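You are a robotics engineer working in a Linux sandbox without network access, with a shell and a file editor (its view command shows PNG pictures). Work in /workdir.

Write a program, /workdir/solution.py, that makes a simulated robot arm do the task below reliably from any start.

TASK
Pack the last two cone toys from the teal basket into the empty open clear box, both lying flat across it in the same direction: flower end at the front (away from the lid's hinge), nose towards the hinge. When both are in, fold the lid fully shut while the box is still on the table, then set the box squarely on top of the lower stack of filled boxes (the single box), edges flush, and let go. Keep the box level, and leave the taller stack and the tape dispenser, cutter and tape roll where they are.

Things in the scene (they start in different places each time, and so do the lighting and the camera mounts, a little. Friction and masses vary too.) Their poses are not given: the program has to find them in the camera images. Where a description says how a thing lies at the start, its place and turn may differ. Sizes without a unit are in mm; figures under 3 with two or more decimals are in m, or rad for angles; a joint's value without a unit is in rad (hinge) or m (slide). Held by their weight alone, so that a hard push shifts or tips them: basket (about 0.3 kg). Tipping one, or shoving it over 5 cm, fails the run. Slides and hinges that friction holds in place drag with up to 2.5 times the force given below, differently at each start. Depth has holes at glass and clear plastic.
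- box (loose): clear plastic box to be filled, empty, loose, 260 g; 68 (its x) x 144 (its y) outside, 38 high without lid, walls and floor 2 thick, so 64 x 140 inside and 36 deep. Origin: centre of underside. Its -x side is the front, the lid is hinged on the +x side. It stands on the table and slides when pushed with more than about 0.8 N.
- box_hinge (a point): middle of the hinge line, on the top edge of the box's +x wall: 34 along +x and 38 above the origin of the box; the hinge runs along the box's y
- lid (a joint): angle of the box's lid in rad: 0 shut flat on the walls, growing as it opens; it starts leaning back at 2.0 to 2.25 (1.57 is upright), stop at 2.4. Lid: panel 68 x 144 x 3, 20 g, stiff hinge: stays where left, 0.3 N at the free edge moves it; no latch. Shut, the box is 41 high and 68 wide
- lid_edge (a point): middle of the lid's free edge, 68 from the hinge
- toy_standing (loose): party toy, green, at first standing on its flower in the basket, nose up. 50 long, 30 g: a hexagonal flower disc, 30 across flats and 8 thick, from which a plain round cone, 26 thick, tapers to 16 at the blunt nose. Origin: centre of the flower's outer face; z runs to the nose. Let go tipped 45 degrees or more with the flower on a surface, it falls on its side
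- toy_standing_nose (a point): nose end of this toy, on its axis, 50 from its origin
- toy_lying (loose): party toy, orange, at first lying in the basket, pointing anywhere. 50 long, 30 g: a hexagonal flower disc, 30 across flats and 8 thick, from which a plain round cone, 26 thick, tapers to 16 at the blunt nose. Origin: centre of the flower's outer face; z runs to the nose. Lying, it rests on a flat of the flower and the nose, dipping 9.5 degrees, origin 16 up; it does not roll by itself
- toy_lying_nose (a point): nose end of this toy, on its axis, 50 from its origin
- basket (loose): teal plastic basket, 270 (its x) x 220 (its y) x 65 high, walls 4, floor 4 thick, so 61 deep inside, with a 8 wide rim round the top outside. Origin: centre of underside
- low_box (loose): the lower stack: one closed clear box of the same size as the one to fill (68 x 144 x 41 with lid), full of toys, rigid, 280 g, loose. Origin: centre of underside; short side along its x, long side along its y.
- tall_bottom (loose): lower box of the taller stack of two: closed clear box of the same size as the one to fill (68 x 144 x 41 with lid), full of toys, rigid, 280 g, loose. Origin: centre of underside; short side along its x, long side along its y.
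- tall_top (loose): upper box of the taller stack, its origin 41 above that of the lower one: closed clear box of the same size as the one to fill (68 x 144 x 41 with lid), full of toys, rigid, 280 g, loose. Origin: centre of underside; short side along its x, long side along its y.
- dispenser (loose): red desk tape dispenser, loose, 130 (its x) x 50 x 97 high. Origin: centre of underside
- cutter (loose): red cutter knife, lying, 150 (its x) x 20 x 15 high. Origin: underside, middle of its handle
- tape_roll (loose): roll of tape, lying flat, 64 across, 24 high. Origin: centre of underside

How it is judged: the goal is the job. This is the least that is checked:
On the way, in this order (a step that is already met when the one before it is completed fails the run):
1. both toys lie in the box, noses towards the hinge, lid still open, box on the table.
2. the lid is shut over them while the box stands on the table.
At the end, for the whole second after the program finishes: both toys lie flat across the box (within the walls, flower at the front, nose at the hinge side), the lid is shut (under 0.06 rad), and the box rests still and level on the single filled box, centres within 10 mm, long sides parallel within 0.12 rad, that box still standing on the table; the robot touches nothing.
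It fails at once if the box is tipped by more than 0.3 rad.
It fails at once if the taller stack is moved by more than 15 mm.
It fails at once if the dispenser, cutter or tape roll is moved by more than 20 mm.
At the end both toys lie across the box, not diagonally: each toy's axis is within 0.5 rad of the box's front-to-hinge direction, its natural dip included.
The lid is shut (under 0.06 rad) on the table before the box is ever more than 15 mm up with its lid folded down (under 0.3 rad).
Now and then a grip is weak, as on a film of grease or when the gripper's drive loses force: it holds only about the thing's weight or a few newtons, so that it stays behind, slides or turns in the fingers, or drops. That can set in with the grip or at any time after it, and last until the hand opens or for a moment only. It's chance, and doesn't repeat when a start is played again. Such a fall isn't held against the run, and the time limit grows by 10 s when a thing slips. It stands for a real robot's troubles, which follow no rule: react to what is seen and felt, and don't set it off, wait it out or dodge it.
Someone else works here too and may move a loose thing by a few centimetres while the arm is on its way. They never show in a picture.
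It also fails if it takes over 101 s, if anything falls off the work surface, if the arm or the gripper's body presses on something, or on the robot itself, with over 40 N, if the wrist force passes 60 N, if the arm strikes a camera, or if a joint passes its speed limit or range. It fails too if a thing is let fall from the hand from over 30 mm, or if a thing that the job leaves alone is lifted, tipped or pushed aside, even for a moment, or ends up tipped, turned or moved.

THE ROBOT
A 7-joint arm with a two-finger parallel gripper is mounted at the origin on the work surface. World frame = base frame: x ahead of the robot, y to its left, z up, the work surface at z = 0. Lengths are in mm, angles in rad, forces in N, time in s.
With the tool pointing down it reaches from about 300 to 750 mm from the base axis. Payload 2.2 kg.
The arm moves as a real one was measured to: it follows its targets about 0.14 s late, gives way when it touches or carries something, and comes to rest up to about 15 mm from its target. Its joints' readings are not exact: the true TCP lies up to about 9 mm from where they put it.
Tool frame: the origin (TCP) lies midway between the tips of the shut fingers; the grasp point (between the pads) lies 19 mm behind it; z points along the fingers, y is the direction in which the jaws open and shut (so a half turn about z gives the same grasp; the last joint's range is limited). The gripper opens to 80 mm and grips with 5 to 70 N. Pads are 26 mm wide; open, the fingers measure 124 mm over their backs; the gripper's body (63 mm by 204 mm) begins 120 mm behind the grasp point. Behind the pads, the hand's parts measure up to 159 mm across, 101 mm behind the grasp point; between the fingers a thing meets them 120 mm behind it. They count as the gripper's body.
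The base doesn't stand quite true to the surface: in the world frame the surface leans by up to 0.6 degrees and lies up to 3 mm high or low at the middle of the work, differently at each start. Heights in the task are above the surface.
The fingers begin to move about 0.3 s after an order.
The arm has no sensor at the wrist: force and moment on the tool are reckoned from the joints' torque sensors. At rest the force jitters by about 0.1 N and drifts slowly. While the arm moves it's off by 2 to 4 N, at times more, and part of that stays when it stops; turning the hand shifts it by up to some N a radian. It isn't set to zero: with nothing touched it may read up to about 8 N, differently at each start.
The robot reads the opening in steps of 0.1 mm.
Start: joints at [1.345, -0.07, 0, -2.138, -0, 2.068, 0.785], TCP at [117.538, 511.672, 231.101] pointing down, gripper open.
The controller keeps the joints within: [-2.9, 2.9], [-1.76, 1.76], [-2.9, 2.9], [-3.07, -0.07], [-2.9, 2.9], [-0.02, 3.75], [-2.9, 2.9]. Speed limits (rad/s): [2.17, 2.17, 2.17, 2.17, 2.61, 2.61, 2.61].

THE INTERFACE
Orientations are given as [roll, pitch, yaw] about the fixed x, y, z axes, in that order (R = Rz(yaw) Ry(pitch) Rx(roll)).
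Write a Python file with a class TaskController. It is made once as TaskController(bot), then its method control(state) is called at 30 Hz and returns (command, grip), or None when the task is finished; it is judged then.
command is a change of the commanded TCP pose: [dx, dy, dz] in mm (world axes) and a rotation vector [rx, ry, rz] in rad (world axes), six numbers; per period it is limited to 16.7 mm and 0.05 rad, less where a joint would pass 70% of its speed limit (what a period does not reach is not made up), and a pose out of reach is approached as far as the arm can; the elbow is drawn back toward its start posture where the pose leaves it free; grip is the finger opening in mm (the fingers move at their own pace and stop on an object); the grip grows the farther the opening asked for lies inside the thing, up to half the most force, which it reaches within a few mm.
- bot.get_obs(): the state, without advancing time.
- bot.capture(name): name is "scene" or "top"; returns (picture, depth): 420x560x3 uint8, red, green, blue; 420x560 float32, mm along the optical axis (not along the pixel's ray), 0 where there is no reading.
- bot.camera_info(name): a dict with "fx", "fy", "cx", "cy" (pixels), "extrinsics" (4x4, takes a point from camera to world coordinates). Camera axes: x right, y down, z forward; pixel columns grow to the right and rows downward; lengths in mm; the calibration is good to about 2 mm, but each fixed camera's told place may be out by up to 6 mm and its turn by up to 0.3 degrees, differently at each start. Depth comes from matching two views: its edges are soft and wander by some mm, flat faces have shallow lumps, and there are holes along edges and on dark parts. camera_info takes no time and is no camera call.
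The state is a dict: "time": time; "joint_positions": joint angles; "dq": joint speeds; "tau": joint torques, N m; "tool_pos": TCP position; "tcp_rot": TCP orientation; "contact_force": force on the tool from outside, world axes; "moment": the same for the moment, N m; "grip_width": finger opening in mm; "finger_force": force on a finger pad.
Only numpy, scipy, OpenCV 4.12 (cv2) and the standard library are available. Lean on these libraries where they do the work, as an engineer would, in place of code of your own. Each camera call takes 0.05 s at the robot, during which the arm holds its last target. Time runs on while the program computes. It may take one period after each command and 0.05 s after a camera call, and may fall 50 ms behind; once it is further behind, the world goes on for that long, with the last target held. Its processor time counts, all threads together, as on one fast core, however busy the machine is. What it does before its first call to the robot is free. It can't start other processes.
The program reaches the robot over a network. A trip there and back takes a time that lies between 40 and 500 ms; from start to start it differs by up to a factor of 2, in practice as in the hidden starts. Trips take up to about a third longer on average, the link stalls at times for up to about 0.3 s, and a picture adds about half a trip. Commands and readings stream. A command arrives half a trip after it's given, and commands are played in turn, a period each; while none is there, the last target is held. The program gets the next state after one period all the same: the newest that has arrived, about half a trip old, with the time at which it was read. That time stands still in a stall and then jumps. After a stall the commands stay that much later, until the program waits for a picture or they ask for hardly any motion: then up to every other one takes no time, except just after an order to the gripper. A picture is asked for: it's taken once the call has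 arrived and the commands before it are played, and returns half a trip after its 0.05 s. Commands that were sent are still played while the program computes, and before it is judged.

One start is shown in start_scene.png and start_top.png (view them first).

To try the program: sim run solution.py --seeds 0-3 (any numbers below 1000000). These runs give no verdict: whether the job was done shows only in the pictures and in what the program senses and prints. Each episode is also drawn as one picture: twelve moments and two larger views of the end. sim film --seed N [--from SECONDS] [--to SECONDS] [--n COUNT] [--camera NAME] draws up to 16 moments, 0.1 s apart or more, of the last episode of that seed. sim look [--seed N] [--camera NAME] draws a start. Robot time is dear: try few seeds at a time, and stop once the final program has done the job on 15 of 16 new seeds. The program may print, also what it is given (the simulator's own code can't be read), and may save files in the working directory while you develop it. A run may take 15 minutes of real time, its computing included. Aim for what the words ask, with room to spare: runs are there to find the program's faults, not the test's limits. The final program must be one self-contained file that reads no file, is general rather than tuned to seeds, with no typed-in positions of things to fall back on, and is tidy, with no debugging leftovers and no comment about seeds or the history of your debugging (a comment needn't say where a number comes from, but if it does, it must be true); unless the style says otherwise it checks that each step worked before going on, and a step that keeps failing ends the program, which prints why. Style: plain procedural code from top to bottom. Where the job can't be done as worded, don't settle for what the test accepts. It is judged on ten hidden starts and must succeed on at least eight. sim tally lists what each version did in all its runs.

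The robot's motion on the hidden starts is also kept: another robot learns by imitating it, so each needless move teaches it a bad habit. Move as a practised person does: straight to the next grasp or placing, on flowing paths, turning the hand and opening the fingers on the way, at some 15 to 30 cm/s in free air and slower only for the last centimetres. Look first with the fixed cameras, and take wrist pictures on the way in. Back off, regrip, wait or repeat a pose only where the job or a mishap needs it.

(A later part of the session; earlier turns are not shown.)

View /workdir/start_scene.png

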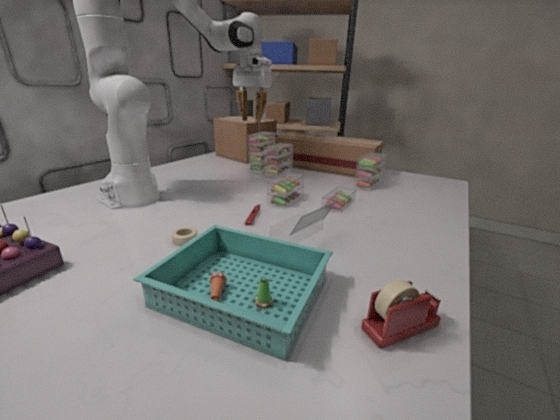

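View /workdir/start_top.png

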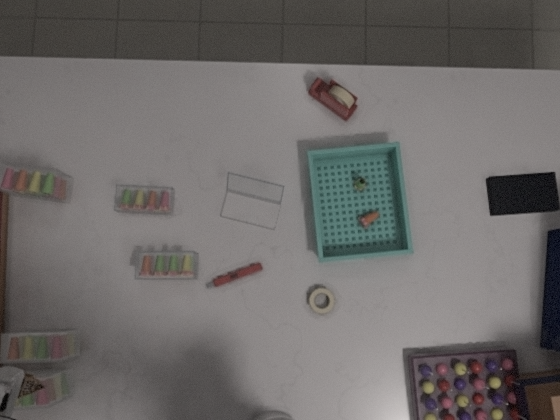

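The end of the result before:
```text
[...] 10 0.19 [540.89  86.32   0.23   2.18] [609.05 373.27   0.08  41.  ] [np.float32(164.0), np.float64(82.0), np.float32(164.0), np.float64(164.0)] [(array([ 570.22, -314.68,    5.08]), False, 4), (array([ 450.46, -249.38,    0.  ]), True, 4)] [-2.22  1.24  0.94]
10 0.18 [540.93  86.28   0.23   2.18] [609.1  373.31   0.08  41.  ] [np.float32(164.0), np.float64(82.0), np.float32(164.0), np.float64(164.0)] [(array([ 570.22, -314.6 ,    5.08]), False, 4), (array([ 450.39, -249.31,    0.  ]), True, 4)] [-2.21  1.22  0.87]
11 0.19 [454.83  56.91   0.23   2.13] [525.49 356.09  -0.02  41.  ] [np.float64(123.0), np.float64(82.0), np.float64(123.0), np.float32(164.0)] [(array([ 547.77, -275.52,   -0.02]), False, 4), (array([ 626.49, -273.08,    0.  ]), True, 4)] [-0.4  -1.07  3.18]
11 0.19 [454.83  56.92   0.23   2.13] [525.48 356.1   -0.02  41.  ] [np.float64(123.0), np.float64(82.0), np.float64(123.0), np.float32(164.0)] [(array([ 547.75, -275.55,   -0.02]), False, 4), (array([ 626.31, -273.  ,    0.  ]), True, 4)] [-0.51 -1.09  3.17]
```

View /workdir/v.png

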